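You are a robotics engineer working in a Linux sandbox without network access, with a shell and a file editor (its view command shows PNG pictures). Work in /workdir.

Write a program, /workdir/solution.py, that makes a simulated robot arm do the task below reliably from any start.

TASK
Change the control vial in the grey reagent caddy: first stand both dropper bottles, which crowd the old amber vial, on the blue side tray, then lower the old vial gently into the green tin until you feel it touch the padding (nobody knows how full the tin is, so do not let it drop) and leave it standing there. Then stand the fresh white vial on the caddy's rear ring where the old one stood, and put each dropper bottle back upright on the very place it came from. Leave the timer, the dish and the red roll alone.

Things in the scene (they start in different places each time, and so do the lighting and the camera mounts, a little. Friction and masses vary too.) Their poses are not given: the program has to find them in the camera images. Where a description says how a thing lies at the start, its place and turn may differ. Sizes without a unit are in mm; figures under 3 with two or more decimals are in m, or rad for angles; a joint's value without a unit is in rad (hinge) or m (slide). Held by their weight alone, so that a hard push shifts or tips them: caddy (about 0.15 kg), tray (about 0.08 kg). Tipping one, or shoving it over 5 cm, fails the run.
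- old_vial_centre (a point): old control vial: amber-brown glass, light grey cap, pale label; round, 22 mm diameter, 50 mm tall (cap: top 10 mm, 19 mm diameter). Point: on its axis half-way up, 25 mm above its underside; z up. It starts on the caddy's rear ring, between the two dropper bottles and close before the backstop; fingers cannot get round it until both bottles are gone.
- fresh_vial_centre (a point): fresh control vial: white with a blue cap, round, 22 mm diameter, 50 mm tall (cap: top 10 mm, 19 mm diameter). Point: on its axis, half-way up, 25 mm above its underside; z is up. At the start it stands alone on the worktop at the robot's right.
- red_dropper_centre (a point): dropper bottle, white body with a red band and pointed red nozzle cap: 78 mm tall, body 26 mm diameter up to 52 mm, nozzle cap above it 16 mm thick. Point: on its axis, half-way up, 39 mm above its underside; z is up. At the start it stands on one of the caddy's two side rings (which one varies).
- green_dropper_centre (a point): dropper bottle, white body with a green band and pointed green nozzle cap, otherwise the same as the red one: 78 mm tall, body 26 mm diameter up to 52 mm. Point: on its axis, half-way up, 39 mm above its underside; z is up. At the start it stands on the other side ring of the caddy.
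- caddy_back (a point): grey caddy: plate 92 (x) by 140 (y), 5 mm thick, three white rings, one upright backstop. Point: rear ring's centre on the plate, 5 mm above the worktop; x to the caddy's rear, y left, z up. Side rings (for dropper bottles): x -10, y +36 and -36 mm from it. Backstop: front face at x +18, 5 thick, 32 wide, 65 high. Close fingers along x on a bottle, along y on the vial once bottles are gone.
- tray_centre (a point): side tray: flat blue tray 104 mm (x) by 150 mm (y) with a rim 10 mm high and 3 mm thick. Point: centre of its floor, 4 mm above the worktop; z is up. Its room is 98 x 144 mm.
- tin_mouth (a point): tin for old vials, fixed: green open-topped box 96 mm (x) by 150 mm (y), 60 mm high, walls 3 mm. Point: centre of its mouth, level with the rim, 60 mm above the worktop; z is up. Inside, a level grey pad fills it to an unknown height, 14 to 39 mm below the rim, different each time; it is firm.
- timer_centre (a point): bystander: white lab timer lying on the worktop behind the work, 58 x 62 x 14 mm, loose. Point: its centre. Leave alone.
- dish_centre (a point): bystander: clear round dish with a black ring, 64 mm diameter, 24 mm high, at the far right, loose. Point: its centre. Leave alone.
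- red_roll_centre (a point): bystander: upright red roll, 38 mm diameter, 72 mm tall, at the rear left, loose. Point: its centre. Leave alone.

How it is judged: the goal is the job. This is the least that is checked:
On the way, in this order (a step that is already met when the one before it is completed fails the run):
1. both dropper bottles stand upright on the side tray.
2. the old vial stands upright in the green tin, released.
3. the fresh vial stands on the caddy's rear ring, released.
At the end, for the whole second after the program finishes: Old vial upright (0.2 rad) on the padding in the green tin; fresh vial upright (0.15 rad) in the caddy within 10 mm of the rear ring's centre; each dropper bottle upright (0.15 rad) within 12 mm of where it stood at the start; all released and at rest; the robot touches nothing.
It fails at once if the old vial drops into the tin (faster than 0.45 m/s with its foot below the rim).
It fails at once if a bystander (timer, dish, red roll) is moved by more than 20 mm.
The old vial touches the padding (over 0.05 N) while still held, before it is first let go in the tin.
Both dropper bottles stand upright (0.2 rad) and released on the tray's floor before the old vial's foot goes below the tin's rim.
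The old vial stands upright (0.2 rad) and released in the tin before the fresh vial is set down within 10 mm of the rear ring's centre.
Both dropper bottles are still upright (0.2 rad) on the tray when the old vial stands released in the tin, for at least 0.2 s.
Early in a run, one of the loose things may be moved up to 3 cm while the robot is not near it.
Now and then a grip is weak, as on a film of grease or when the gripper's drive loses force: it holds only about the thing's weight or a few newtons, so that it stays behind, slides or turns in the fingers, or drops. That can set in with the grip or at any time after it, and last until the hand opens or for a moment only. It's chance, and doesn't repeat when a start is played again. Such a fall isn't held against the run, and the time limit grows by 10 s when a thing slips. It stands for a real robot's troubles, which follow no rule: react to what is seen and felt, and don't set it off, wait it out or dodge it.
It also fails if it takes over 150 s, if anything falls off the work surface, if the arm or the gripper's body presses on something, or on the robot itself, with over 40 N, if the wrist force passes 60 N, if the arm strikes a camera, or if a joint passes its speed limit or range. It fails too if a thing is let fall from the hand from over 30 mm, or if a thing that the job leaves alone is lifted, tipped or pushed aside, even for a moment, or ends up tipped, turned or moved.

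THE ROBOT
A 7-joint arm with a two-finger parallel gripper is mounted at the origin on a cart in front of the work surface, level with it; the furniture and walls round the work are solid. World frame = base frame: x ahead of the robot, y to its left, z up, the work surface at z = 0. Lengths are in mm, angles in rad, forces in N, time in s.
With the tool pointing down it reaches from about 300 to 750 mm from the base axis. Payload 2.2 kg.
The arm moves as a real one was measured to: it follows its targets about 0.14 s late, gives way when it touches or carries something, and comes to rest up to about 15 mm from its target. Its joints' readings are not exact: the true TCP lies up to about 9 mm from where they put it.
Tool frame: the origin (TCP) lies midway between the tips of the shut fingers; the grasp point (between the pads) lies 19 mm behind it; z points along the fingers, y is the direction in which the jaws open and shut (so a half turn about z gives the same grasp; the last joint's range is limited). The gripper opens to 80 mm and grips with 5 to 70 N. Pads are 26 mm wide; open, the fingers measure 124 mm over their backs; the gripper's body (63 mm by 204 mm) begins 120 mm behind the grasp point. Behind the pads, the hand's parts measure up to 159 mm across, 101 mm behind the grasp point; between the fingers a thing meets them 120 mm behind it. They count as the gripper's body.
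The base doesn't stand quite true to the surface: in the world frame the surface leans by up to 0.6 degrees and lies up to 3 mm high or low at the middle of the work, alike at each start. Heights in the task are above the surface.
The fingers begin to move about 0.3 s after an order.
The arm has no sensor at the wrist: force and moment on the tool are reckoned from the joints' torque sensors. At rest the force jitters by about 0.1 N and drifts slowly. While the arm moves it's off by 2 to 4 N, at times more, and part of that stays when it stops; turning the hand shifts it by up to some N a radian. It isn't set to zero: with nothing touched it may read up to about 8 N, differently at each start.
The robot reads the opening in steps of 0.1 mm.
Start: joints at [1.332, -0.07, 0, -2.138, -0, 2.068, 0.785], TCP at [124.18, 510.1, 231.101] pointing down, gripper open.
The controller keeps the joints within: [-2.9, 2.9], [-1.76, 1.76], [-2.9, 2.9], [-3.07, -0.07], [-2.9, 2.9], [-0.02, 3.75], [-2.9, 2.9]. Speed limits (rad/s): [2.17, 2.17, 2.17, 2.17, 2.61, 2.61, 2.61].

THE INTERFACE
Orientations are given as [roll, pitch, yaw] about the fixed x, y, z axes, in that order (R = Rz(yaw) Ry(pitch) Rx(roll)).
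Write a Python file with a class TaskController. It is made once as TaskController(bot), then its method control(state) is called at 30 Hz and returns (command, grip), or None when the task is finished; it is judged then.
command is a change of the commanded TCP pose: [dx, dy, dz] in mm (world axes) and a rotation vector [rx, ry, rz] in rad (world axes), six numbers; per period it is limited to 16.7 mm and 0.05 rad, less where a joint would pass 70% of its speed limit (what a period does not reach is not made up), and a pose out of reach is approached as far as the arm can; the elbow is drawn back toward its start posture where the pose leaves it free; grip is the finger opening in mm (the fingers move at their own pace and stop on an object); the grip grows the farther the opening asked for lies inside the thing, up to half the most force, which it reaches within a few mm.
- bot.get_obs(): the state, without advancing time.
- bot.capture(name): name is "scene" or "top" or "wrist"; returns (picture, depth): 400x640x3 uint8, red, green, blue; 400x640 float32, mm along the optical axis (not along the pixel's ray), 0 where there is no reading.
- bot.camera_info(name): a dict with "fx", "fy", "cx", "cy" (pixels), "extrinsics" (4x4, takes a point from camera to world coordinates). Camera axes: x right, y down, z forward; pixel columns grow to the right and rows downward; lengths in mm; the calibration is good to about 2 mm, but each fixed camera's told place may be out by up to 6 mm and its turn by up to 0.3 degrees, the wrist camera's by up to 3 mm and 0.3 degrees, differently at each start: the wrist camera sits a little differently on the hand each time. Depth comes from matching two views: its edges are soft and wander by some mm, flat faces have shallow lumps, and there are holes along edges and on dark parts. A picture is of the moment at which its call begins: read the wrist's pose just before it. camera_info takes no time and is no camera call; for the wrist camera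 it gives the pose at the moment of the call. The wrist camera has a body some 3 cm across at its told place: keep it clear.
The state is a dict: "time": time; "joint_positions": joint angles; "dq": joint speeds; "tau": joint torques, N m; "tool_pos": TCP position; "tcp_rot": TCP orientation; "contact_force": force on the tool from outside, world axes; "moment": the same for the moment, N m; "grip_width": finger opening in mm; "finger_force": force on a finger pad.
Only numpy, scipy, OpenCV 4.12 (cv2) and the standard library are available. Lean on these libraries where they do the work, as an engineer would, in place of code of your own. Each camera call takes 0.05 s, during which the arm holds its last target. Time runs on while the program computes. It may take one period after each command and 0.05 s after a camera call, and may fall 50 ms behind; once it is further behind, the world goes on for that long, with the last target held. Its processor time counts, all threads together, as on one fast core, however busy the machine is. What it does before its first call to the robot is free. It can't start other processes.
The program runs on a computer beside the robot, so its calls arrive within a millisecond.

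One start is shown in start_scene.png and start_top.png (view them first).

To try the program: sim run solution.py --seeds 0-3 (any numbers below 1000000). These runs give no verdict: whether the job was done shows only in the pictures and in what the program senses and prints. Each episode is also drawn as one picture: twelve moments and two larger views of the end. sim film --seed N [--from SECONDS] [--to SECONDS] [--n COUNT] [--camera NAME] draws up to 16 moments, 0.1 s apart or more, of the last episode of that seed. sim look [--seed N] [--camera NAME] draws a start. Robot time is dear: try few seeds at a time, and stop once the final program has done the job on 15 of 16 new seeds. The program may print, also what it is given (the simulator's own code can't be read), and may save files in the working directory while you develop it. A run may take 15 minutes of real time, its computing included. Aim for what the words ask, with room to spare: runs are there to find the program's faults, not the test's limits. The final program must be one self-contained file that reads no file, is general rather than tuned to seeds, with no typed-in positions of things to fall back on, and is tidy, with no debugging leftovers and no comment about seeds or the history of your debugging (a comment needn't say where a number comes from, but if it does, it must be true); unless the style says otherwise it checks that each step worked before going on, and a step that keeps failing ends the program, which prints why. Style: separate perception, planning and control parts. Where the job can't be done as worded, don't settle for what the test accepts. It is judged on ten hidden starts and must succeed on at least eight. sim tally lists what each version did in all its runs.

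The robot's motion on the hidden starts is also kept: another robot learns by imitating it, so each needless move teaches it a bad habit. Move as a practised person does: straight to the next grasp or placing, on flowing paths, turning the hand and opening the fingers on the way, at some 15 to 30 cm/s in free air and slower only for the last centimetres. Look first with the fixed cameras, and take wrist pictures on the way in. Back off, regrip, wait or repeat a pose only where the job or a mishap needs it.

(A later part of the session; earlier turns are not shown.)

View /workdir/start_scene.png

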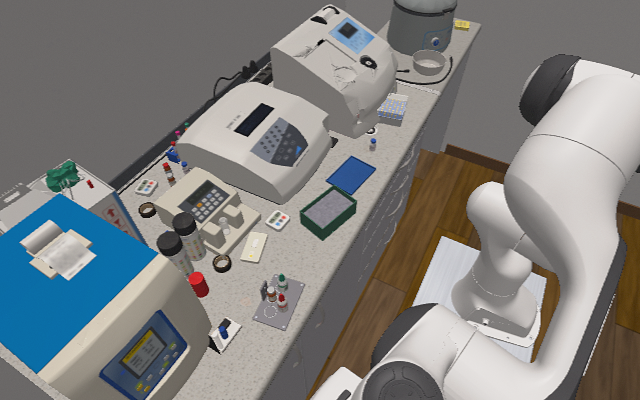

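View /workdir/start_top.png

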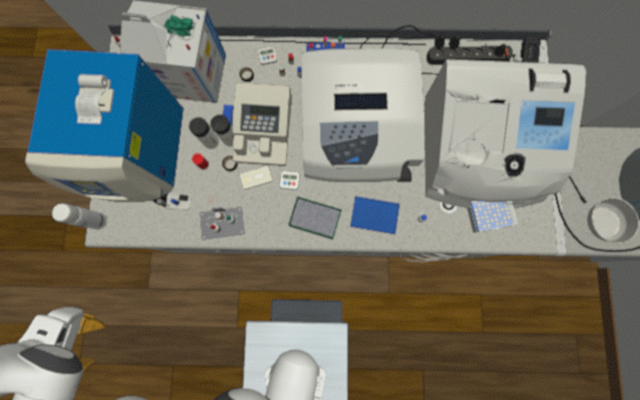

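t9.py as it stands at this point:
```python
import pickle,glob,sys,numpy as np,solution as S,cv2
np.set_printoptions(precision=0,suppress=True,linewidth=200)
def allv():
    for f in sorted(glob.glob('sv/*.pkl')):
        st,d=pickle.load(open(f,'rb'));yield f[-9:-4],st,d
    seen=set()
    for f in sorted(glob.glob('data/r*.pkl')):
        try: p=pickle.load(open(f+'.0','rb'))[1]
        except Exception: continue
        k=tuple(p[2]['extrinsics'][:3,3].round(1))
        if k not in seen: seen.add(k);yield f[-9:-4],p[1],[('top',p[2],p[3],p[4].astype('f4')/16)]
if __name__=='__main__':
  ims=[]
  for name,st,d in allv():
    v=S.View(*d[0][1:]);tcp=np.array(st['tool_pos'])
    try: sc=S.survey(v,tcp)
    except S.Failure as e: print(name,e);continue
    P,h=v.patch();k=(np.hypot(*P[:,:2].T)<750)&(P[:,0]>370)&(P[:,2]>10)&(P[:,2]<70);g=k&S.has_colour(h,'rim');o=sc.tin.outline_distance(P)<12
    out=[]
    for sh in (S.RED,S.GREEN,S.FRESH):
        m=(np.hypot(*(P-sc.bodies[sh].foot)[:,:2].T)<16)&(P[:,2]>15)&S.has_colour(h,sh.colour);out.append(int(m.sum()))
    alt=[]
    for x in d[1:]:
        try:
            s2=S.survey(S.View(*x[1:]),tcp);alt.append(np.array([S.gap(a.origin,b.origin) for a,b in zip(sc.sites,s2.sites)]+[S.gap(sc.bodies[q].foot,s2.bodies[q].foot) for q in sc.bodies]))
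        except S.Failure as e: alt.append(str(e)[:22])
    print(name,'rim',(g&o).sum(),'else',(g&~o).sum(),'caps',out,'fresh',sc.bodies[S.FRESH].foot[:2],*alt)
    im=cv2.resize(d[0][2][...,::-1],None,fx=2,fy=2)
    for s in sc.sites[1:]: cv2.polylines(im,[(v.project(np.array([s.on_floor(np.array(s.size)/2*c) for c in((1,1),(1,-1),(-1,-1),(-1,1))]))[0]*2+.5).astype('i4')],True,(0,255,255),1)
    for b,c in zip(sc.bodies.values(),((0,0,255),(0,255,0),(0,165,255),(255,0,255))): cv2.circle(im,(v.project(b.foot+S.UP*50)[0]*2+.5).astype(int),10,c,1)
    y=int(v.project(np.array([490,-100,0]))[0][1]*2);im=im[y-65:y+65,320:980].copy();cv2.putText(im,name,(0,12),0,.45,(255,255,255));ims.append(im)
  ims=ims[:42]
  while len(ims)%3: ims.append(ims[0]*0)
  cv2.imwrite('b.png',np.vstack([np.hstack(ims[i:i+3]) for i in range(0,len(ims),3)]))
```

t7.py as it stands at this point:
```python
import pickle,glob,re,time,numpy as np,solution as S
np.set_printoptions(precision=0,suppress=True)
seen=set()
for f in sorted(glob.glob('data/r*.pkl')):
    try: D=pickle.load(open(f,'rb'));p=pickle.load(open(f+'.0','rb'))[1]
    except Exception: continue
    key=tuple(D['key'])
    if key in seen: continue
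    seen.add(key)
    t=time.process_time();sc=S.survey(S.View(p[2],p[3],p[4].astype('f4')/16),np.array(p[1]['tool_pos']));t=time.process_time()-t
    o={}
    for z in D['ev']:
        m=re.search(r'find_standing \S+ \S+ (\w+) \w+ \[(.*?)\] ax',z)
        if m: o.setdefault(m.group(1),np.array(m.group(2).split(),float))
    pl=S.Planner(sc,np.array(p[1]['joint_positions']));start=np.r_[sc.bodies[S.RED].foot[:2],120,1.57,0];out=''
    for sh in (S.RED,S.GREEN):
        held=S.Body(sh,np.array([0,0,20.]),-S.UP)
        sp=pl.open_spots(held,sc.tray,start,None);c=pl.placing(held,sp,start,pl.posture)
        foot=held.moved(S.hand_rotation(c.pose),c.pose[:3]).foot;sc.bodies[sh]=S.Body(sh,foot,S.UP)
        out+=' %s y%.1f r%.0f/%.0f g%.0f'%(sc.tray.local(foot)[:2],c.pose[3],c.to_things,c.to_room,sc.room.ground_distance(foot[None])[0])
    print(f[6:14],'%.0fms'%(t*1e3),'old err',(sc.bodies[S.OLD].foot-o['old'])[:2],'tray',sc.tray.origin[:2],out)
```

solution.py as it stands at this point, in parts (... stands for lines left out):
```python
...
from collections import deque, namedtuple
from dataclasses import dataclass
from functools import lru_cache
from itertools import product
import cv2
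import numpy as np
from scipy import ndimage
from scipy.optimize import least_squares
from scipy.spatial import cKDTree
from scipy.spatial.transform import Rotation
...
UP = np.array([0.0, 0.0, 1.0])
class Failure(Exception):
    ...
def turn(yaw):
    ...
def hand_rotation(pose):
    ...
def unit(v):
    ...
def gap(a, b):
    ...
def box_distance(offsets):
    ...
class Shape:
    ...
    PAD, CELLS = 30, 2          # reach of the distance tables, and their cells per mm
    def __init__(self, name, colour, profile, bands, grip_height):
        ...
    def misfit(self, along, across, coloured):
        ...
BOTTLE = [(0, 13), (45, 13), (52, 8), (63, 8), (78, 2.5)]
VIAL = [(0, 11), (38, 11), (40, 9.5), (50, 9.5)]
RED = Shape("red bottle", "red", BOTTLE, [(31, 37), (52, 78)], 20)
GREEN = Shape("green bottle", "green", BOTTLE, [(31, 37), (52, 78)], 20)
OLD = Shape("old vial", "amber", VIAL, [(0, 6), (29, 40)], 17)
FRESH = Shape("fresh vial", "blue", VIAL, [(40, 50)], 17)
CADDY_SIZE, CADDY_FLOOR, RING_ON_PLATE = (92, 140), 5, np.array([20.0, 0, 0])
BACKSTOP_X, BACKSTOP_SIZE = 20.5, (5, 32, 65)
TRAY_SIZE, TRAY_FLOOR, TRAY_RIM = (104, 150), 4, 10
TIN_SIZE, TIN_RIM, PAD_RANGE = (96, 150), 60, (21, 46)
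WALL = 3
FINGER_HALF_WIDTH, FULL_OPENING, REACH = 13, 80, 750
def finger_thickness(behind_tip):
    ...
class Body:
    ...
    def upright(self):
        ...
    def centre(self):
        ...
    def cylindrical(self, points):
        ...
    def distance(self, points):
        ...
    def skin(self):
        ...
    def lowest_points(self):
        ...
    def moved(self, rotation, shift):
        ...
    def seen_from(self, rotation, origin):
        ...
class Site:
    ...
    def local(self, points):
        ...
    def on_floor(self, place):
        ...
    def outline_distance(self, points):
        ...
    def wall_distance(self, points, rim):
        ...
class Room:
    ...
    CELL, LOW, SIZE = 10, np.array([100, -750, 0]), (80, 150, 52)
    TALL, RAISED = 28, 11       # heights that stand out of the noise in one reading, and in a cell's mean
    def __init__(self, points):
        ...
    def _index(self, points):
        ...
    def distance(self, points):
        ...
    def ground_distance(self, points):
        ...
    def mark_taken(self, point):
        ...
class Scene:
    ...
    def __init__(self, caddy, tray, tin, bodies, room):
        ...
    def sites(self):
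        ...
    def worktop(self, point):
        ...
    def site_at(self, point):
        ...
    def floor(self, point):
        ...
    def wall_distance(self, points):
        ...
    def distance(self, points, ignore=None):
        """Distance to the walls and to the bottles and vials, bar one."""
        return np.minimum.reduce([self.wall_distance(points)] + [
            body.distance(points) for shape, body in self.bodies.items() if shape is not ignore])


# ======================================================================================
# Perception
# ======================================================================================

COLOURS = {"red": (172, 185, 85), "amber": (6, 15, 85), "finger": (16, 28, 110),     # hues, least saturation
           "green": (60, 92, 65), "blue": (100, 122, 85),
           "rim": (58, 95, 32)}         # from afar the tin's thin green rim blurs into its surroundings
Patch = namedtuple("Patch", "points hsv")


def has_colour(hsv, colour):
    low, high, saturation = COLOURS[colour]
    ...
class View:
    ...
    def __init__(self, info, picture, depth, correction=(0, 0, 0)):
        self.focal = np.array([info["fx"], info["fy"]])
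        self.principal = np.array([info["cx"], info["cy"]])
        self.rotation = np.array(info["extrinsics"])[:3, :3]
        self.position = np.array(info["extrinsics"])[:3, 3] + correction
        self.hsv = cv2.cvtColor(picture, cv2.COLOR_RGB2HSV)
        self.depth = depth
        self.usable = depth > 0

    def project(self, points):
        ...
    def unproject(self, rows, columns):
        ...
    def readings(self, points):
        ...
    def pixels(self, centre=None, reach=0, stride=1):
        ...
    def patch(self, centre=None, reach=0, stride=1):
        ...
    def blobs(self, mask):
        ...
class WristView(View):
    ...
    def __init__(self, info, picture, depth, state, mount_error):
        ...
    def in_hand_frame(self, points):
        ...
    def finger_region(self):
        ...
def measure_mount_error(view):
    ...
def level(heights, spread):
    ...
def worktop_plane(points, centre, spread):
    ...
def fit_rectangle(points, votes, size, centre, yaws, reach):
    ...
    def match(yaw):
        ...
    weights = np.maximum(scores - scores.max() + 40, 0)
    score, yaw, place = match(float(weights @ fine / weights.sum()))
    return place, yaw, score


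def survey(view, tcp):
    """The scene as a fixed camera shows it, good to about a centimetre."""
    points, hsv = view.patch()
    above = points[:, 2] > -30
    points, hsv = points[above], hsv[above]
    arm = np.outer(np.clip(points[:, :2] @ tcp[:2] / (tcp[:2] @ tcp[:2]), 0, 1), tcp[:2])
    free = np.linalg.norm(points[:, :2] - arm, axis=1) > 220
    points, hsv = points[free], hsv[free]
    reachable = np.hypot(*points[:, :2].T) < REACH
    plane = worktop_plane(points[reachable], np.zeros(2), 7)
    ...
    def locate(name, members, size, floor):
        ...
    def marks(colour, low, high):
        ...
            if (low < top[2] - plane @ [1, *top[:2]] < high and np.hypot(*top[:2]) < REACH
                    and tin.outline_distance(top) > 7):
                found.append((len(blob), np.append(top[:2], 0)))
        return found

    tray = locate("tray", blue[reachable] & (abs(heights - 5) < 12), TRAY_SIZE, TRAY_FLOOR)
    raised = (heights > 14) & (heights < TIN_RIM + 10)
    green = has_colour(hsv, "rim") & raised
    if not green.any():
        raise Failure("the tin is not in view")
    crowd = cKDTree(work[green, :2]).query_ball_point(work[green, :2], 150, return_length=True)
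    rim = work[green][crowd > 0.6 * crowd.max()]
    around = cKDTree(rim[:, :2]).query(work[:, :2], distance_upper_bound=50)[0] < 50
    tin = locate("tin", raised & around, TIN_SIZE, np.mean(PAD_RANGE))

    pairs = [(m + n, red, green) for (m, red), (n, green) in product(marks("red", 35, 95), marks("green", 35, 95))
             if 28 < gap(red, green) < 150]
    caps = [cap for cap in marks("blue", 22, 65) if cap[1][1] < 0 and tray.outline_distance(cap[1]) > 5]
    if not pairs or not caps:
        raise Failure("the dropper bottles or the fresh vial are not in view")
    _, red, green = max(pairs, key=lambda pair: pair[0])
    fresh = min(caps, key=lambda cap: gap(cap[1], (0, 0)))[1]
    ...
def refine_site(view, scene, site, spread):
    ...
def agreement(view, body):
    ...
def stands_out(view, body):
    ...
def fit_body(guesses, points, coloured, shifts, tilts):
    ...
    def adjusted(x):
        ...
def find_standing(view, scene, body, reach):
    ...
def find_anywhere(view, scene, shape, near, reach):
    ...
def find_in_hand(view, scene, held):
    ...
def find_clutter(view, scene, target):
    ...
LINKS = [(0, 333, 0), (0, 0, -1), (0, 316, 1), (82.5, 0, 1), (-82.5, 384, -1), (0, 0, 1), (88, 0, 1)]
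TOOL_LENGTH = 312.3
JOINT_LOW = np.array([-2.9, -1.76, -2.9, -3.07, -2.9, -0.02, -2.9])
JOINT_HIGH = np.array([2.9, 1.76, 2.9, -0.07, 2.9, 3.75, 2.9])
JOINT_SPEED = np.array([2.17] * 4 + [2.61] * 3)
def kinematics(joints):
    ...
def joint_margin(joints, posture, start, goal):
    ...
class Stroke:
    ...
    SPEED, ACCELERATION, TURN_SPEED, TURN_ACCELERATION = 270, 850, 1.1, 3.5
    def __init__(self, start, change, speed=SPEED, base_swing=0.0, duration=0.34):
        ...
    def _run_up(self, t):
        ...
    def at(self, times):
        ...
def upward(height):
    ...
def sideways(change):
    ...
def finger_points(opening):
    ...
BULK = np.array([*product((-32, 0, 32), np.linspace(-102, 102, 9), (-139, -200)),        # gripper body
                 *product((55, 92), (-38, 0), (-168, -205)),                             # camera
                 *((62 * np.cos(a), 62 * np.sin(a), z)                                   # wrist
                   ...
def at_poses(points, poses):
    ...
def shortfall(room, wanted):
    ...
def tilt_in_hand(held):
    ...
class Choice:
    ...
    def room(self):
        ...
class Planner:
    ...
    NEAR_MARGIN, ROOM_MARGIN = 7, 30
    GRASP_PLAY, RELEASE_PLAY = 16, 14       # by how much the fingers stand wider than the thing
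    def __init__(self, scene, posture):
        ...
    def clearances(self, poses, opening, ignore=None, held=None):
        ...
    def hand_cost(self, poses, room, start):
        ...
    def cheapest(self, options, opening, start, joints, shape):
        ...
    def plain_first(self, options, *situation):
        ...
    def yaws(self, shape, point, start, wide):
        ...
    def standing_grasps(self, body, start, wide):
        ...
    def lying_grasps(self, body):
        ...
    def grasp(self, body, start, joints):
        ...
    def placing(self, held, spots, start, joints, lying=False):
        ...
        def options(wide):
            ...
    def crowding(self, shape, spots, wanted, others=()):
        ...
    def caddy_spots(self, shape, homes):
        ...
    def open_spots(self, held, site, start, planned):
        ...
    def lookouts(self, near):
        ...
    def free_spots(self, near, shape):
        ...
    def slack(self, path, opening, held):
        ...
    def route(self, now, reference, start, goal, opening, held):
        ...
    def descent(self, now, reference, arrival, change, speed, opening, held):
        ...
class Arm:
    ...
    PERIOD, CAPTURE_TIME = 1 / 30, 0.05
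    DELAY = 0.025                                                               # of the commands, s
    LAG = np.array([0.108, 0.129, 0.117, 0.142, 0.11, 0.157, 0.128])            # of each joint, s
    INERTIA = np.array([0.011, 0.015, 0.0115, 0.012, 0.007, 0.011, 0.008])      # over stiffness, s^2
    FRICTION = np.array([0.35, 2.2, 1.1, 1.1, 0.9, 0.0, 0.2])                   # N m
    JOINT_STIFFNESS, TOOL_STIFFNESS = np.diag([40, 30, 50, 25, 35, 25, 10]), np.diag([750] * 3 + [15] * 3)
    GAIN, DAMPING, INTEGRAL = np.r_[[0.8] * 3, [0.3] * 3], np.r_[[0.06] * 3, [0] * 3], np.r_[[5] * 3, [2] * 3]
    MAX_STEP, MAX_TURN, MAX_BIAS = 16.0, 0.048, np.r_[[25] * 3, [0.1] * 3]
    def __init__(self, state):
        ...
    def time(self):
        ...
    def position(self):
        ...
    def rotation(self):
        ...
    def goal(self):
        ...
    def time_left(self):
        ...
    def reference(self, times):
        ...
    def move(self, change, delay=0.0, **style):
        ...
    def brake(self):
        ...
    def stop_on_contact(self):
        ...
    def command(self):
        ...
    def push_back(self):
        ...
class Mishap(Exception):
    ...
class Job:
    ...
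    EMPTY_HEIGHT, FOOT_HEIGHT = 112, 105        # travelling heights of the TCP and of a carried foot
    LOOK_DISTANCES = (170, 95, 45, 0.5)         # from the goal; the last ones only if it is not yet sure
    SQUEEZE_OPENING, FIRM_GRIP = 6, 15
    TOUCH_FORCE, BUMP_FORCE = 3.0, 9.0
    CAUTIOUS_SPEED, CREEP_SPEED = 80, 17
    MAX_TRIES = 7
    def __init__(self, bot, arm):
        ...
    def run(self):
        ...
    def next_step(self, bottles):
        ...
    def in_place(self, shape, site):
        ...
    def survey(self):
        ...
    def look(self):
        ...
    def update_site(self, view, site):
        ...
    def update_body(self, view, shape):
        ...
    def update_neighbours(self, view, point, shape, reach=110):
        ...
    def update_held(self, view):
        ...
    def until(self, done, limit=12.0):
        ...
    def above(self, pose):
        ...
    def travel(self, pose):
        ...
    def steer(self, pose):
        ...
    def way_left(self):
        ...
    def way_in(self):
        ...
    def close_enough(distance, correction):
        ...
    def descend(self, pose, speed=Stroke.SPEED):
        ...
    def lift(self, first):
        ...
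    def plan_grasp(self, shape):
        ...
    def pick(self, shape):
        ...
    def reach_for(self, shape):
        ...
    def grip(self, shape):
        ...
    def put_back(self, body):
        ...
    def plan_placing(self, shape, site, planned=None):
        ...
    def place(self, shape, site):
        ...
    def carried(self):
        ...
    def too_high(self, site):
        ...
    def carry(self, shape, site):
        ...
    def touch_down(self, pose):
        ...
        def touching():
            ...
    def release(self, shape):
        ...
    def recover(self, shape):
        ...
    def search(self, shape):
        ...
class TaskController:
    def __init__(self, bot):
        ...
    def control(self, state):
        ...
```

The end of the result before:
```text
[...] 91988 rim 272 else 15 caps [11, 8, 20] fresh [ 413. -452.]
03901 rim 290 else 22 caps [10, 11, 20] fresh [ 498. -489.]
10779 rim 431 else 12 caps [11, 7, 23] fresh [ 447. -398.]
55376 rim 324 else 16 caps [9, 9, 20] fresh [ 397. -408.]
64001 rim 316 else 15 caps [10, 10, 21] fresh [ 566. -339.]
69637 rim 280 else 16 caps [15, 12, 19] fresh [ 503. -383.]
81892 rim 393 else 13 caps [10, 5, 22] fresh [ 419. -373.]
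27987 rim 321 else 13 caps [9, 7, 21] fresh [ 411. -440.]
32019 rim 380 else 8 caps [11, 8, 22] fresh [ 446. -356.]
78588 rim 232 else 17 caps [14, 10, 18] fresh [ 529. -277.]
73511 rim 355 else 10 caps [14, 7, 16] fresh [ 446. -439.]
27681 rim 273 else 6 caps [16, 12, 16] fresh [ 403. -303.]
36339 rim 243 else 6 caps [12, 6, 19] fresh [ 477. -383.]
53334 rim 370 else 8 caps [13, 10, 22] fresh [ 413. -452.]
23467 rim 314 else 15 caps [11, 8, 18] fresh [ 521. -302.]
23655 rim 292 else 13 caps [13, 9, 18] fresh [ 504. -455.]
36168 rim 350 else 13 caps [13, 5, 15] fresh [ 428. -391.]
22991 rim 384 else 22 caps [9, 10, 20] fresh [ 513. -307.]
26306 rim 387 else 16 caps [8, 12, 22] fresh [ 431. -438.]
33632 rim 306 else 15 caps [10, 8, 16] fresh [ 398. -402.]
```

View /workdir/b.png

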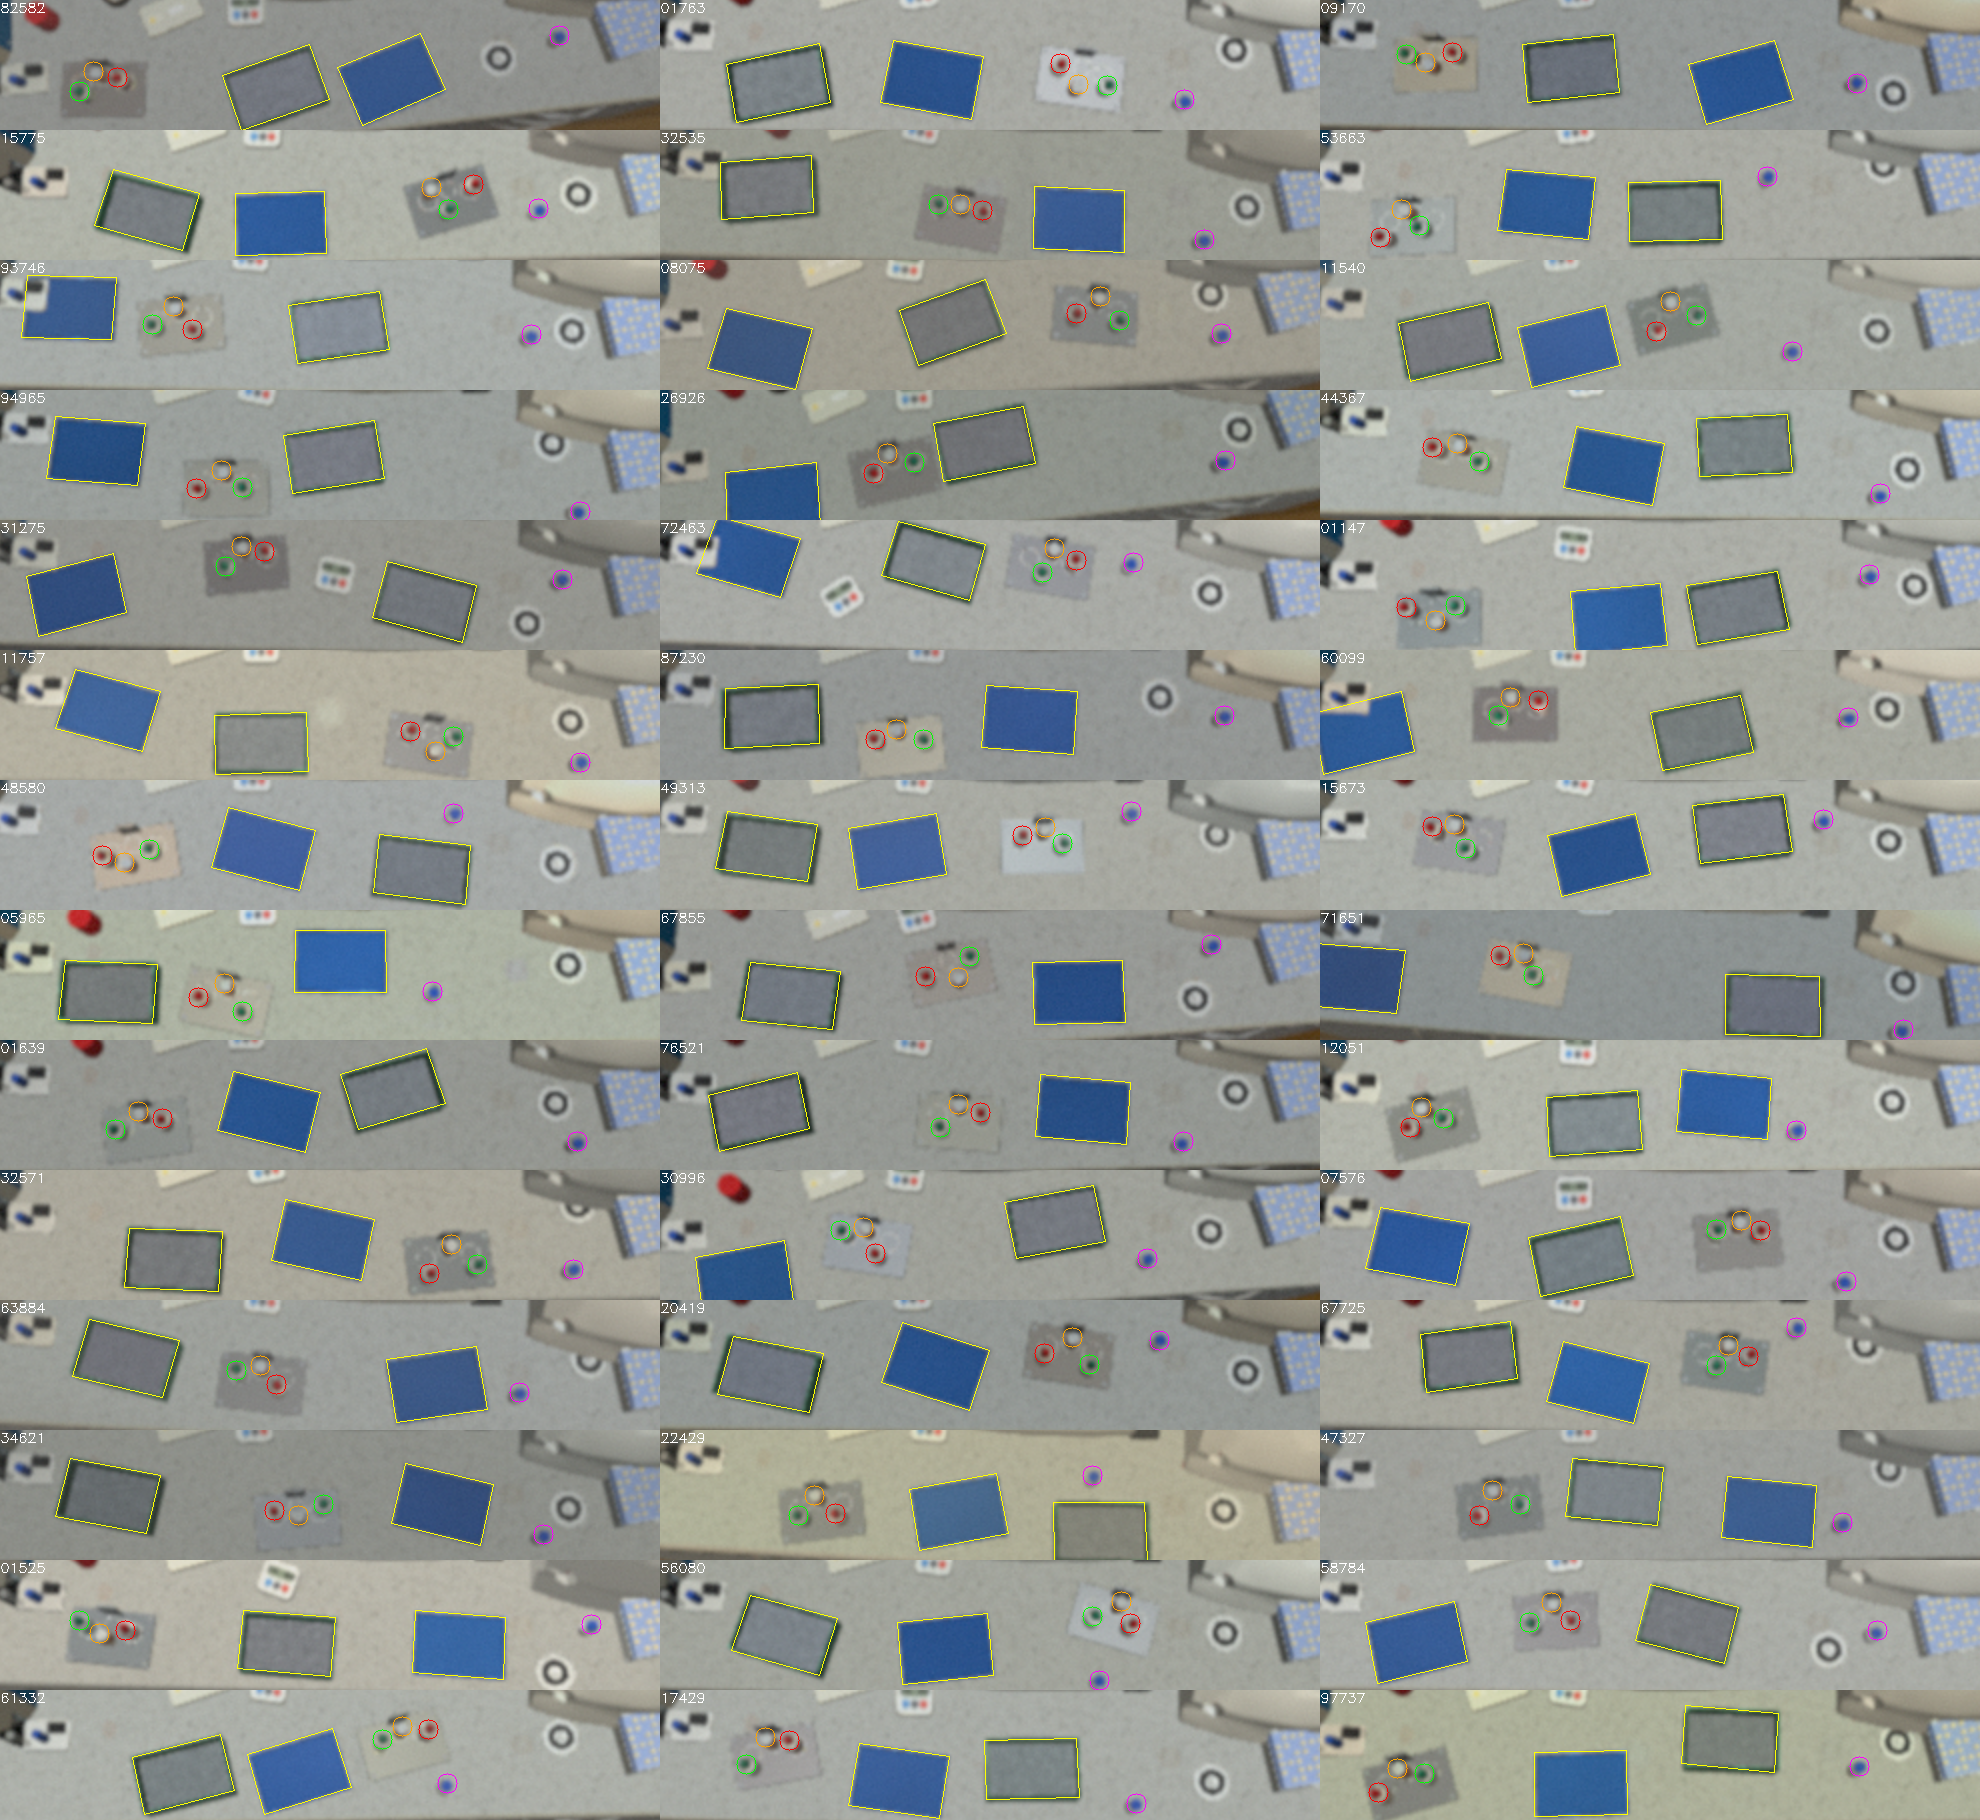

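```bash
cd /workdir && python3 - <<'E'
exec(open('ed.py').read())
rep("""        self.hsv = cv2.cvtColor(picture, cv2.COLOR_RGB2HSV)
        self.depth = depth
        self.usable = depth > 0
""",'''        self.picture, self.hsv = picture, cv2.cvtColor(picture, cv2.COLOR_RGB2HSV)
        self.depth, self.usable = depth, depth > 0

    def balance(self):
        """Take the light's tint out of the colours, judging it by the grey worktop."""
        pixels = self.pixels(stride=4)
        points = self.unproject(*pixels)
        worktop = (abs(points[:, 2]) < 20) & (np.hypot(*points[:, :2].T) < REACH)
        if worktop.any():
            tint = np.median(self.picture[pixels][worktop], axis=0) + 1
            self.hsv = cv2.cvtColor(cv2.transform(self.picture, np.diag(tint.mean() / tint)), cv2.COLOR_RGB2HSV)
''')
rep("""    points, hsv = view.patch()
    above""","""    view.balance()
    points, hsv = view.patch()
    above""")
rep('''marks("green", 35, 95))''','''marks("pale green", 35, 95))''')
rep('''"green": (60, 92, 65), "blue": (100, 122, 85),
           "rim": (58, 95, 32)}         # from afar the tin's thin green rim blurs into its surroundings''','''"green": (60, 92, 65), "blue": (100, 122, 85),
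           "pale green": (58, 95, 34)}      # from afar, thin green parts blur into their surroundings''')
rep('has_colour(hsv, "rim")','has_colour(hsv, "pale green")')
rep('''    pairs = [(m + n, red, green) for (m, red), (n, green) in product(marks("red", 35, 95), marks("pale green", 35, 95))
             if 28 < gap(red, green) < 150]''','''    nozzles = product(marks("red", 35, 95), marks("pale green", 35, 95))
    pairs = [(m + n, red, green) for (m, red), (n, green) in nozzles if 28 < gap(red, green) < 150]''')
save()
E
sed -i "s/'rim');o/'pale green');o/; s/S.has_colour(h,sh.colour)/S.has_colour(h,sh.colour.replace('green','pale green'))/" t9.py; python3 t9.py | cut -c1-150; python3 - <<'E'
import pickle,glob,numpy as np,solution as S,importlib,t9,keep_v3
# shift of the estimates against the wrist-measured truth
import re
seen=set();E=[]
for f in sorted(glob.glob('data/r*.pkl')):
    try: D=pickle.load(open(f,'rb'));p=pickle.load(open(f+'.0','rb'))[1]
    except Exception: continue
    if tuple(D['key']) in seen: continue
    seen.add(tuple(D['key']))
    sc=S.survey(S.View(p[2],p[3],p[4].astype('f4')/16),np.array(p[1]['tool_pos']));o={}
    for z in D['ev']:
        m=re.search(r'find_standing \S+ \S+ (\w+) \w+ \[(.*?)\] ax',z)
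        if m: o.setdefault(m.group(1),np.array(m.group(2).split(),float))
    E.append([S.gap(sc.bodies[s].foot,o[s.name.split()[0]]) for s in (S.RED,S.GREEN,S.OLD)])
print(np.max(E,0),np.mean(E,0))
E
```

View /workdir/b.png

```text
82582 rim 164 else 17 caps [14, 17, 17] fresh [ 489. -481.] [1. 0. 2. 1. 2. 3. 3.] the dropper bottles or
01763 rim 365 else 12 caps [12, 14, 21] fresh [ 429. -396.] [2. 0. 1. 1. 4. 6. 3.] [  7.  10.  10.   7.  11.  21. 183.]
09170 rim 277 else 13 caps [14, 12, 19] fresh [ 461. -434.] [2. 0. 2. 2. 2. 2. 3.] [ 11.  10.   8.  10.  11.   7. 139.]
15775 rim 354 else 17 caps [16, 19, 20] fresh [ 453. -417.] [1. 0. 1. 3. 1. 0. 1.] [15.  8.  6. 10. 20.  9.  7.]
32535 rim 323 else 10 caps [10, 10, 20] fresh [ 420. -428.] [1. 0. 3. 1. 1. 1. 4.] [2. 4. 2. 4. 1. 3. 5.]
53663 rim 274 else 14 caps [13, 19, 18] fresh [ 508. -293.] [1. 0. 1. 1. 2. 0. 3.] [5. 5. 5. 3. 7. 1. 5.]
93746 rim 220 else 10 caps [12, 10, 18] fresh [ 476. -431.] [2. 0. 2. 3. 3. 1. 1.] [  4.   8.   3.   4.   3.   8. 136.]
08075 rim 221 else 15 caps [10, 18, 22] fresh [ 444. -472.] [1. 0. 2. 1. 2. 1. 3.] [ 17.  15.  10.  15.  19.  24. 103.]
11540 rim 306 else 15 caps [13, 16, 18] fresh [ 439. -332.] [2. 0. 1. 3. 1. 1. 2.] [ 8.  6.  6. 10.  6.  8.  5.]
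94965 rim 278 else 15 caps [15, 14, 23] fresh [ 402. -498.] [2. 1. 3. 3. 1. 1. 1.] [12.  3.  7.  6. 18.  4.  9.]
26926 rim 277 else 14 caps [16, 16, 26] fresh [ 431. -463.] [1. 0. 1. 1. 1. 0. 3.] [ 4. 10.  6.  6.  8. 12.  3.]
44367 rim 296 else 14 caps [15, 16, 18] fresh [ 426. -450.] [0. 0. 1. 3. 3. 2. 0.] [11.  8. 10. 11. 11. 14. 10.]
31275 rim 209 else 12 caps [12, 15, 20] fresh [ 501. -466.] [1. 0. 1. 2. 2. 1. 4.] [4. 6. 6. 4. 4. 5. 9.]
72463 rim 311 else 16 caps [12, 16, 21] fresh [ 527. -323.] [1. 0. 2. 3. 1. 3. 1.] [ 11.  16.  15.   9.  13.  13. 258.]
01147 rim 298 else 14 caps [14, 19, 19] fresh [ 489. -443.] [1. 0. 1. 2. 1. 1. 1.] [9. 3. 6. 9. 9. 6. 6.]
11757 rim 274 else 14 caps [10, 17, 21] fresh [ 412. -481.] [2. 0. 2. 2. 2. 1. 0.] [ 7.  4.  6.  5. 13.  5. 90.]
87230 rim 392 else 14 caps [14, 14, 18] fresh [ 488. -464.] [1. 0. 0. 1. 2. 0. 2.] [ 12.   4.   2.  11.  14.   5. 106.]
60099 rim 273 else 13 caps [16, 17, 21] fresh [ 476. -419.] [2. 0. 2. 3. 3. 1. 1.] [  4.   5.   4.   4.   4.   3. 148.]
48580 rim 202 else 10 caps [10, 10, 17] fresh [ 538. -317.] [1. 0. 2. 1. 3. 0. 1.] [3. 5. 2. 1. 4. 5. 6.]
49313 rim 331 else 13 caps [8, 13, 16] fresh [ 543. -339.] [0. 0. 1. 0. 1. 1. 3.] [2. 2. 3. 4. 1. 6. 3.]
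15673 rim 278 else 14 caps [14, 15, 19] fresh [ 522. -378.] [1. 0. 2. 1. 3. 2. 1.] [3. 8. 5. 4. 2. 8. 6.]
05965 rim 395 else 8 caps [15, 13, 26] fresh [ 455. -255.] [1. 0. 1. 2. 1. 1. 2.] [ 6.  1.  2.  2. 13.  2.  2.]
67855 rim 322 else 9 caps [14, 14, 21] fresh [ 504. -466.] [2. 0. 0. 2. 3. 1. 1.] [ 3.  6.  3.  3.  4.  1. 10.]
71651 rim 209 else 5 caps [13, 14, 23] fresh [ 426. -487.] [1. 0. 0. 1. 2. 2. 2.] [5. 2. 4. 6. 4. 4. 4.]
01639 rim 323 else 12 caps [9, 13, 21] fresh [ 423. -506.] [1. 0. 2. 1. 3. 2. 2.] [11.  5. 10. 11. 11. 10.  3.]
76521 rim 296 else 9 caps [13, 7, 24] fresh [ 415. -398.] [2. 0. 1. 2. 2. 0. 0.] [11.  6. 10.  6. 16.  7.  6.]
12051 rim 247 else 6 caps [16, 18, 22] fresh [ 438. -310.] [1. 0. 1. 1. 1. 1. 4.] [  1.   6.   4.   2.   2.   3. 260.]
32571 rim 262 else 19 caps [12, 21, 22] fresh [ 420. -477.] [1. 0. 1. 3. 1. 0. 1.] [19. 12. 14. 23. 14. 11. 89.]
30996 rim 216 else 13 caps [9, 14, 20] fresh [ 426. -368.] [2. 0. 1. 2. 2. 2. 1.] [  8.   9.  10.   9.   6.   5. 197.]
07576 rim 320 else 15 caps [13, 15, 22] fresh [ 416. -400.] [0. 0. 2. 1. 1. 1. 1.] [5. 4. 1. 9. 1. 3. 1.]
63884 rim 347 else 12 caps [13, 14, 21] fresh [ 454. -396.] [3. 0. 1. 4. 2. 1. 2.] [14. 14. 12. 13. 15. 13.  9.]
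20419 rim 322 else 8 caps [14, 13, 23] fresh [ 527. -365.] [0. 0. 0. 1. 1. 0. 0.] [18.  4.  8. 16. 20.  5.  3.]
67725 rim 388 else 18 caps [9, 20, 20] fresh [ 552. -345.] [1. 0. 1. 2. 3. 2. 2.] [ 8.  9.  8. 10.  7.  9. 11.]
34621 rim 311 else 8 caps [8, 13, 18] fresh [ 425. -435.] [1. 0. 1. 2. 1. 3. 3.] [15.  8.  8. 21. 10.  7.  9.]
22429 rim 157 else 10 caps [9, 11, 16] fresh [ 525. -261.] [1. 0. 2. 0. 2. 1. 2.] [5. 7. 6. 3. 7. 4. 8.]
47327 rim 244 else 6 caps [12, 15, 19] fresh [ 435. -402.] [2. 0. 1. 3. 0. 0. 1.] [ 15.  12.  11.  15.  14.   9. 158.]
01525 rim 281 else 22 caps [11, 19, 25] fresh [ 494. -511.] [0. 0. 3. 2. 2. 2. 1.] [7. 1. 4. 7. 8. 6. 1.]
56080 rim 318 else 9 caps [12, 14, 22] fresh [ 398. -260.] [1. 0. 0. 1. 3. 2. 1.] [ 2.  6.  5.  7.  4. 15.  4.]
58784 rim 216 else 14 caps [10, 13, 20] fresh [ 479. -494.] [1. 0. 1. 0. 2. 1. 1.] [ 8.  6.  7.  6. 11.  8.  8.]
61332 rim 294 else 10 caps [10, 10, 21] fresh [ 434. -265.] [2. 0. 1. 1. 2. 0. 0.] [13.  5.  6.  9. 18.  4. 10.]
17429 rim 245 else 13 caps [13, 13, 21] fresh [ 410. -329.] [1. 0. 2. 2. 2. 1. 2.] [ 9. 11. 11. 10.  8.  8.  8.]
97737 rim 297 else 14 caps [13, 18, 19] fresh [ 461. -424.]
98040 rim 350 else 14 caps [12, 13, 21] fresh [ 462. -344.]
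00141 rim 282 else 16 caps [13, 19, 26] fresh [ 428. -463.]
00291 rim 257 else 13 caps [12, 12, 18] fresh [ 536. -250.]
14219 rim 293 else 6 caps [12, 14, 22] fresh [ 454. -435.]
60015 rim 395 else 15 caps [11, 17, 20] fresh [ 414. -334.]
62815 rim 274 else 4 caps [8, 11, 17] fresh [ 519. -367.]
91180 rim 243 else 2 caps [14, 12, 20] fresh [ 435. -406.]
91988 rim 309 else 15 caps [10, 15, 22] fresh [ 412. -452.]
03901 rim 293 else 18 caps [10, 17, 21] fresh [ 499. -490.]
10779 rim 379 else 8 caps [11, 11, 23] fresh [ 447. -398.]
55376 rim 299 else 13 caps [9, 17, 23] fresh [ 397. -407.]
64001 rim 267 else 11 caps [9, 15, 21] fresh [ 566. -339.]
69637 rim 310 else 18 caps [12, 19, 23] fresh [ 503. -383.]
81892 rim 341 else 12 caps [10, 13, 22] fresh [ 419. -373.]
27987 rim 235 else 4 caps [11, 11, 21] fresh [ 411. -440.]
32019 rim 313 else 7 caps [11, 13, 22] fresh [ 446. -356.]
78588 rim 264 else 16 caps [9, 17, 23] fresh [ 529. -277.]
73511 rim 315 else 10 caps [13, 13, 16] fresh [ 446. -439.]
27681 rim 286 else 6 caps [15, 18, 21] fresh [ 402. -303.]
36339 rim 217 else 6 caps [12, 11, 22] fresh [ 477. -383.]
53334 rim 313 else 8 caps [13, 13, 22] fresh [ 413. -452.]
23467 rim 261 else 13 caps [11, 14, 20] fresh [ 520. -302.]
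23655 rim 400 else 17 caps [13, 21, 21] fresh [ 504. -455.]
36168 rim 316 else 12 caps [13, 10, 15] fresh [ 428. -391.]
22991 rim 329 else 15 caps [9, 15, 20] fresh [ 513. -308.]
26306 rim 366 else 15 caps [8, 24, 24] fresh [ 430. -438.]
33632 rim 286 else 15 caps [10, 15, 17] fresh [ 398. -402.]
[14. 12. 14.] [8. 8. 8.]
```

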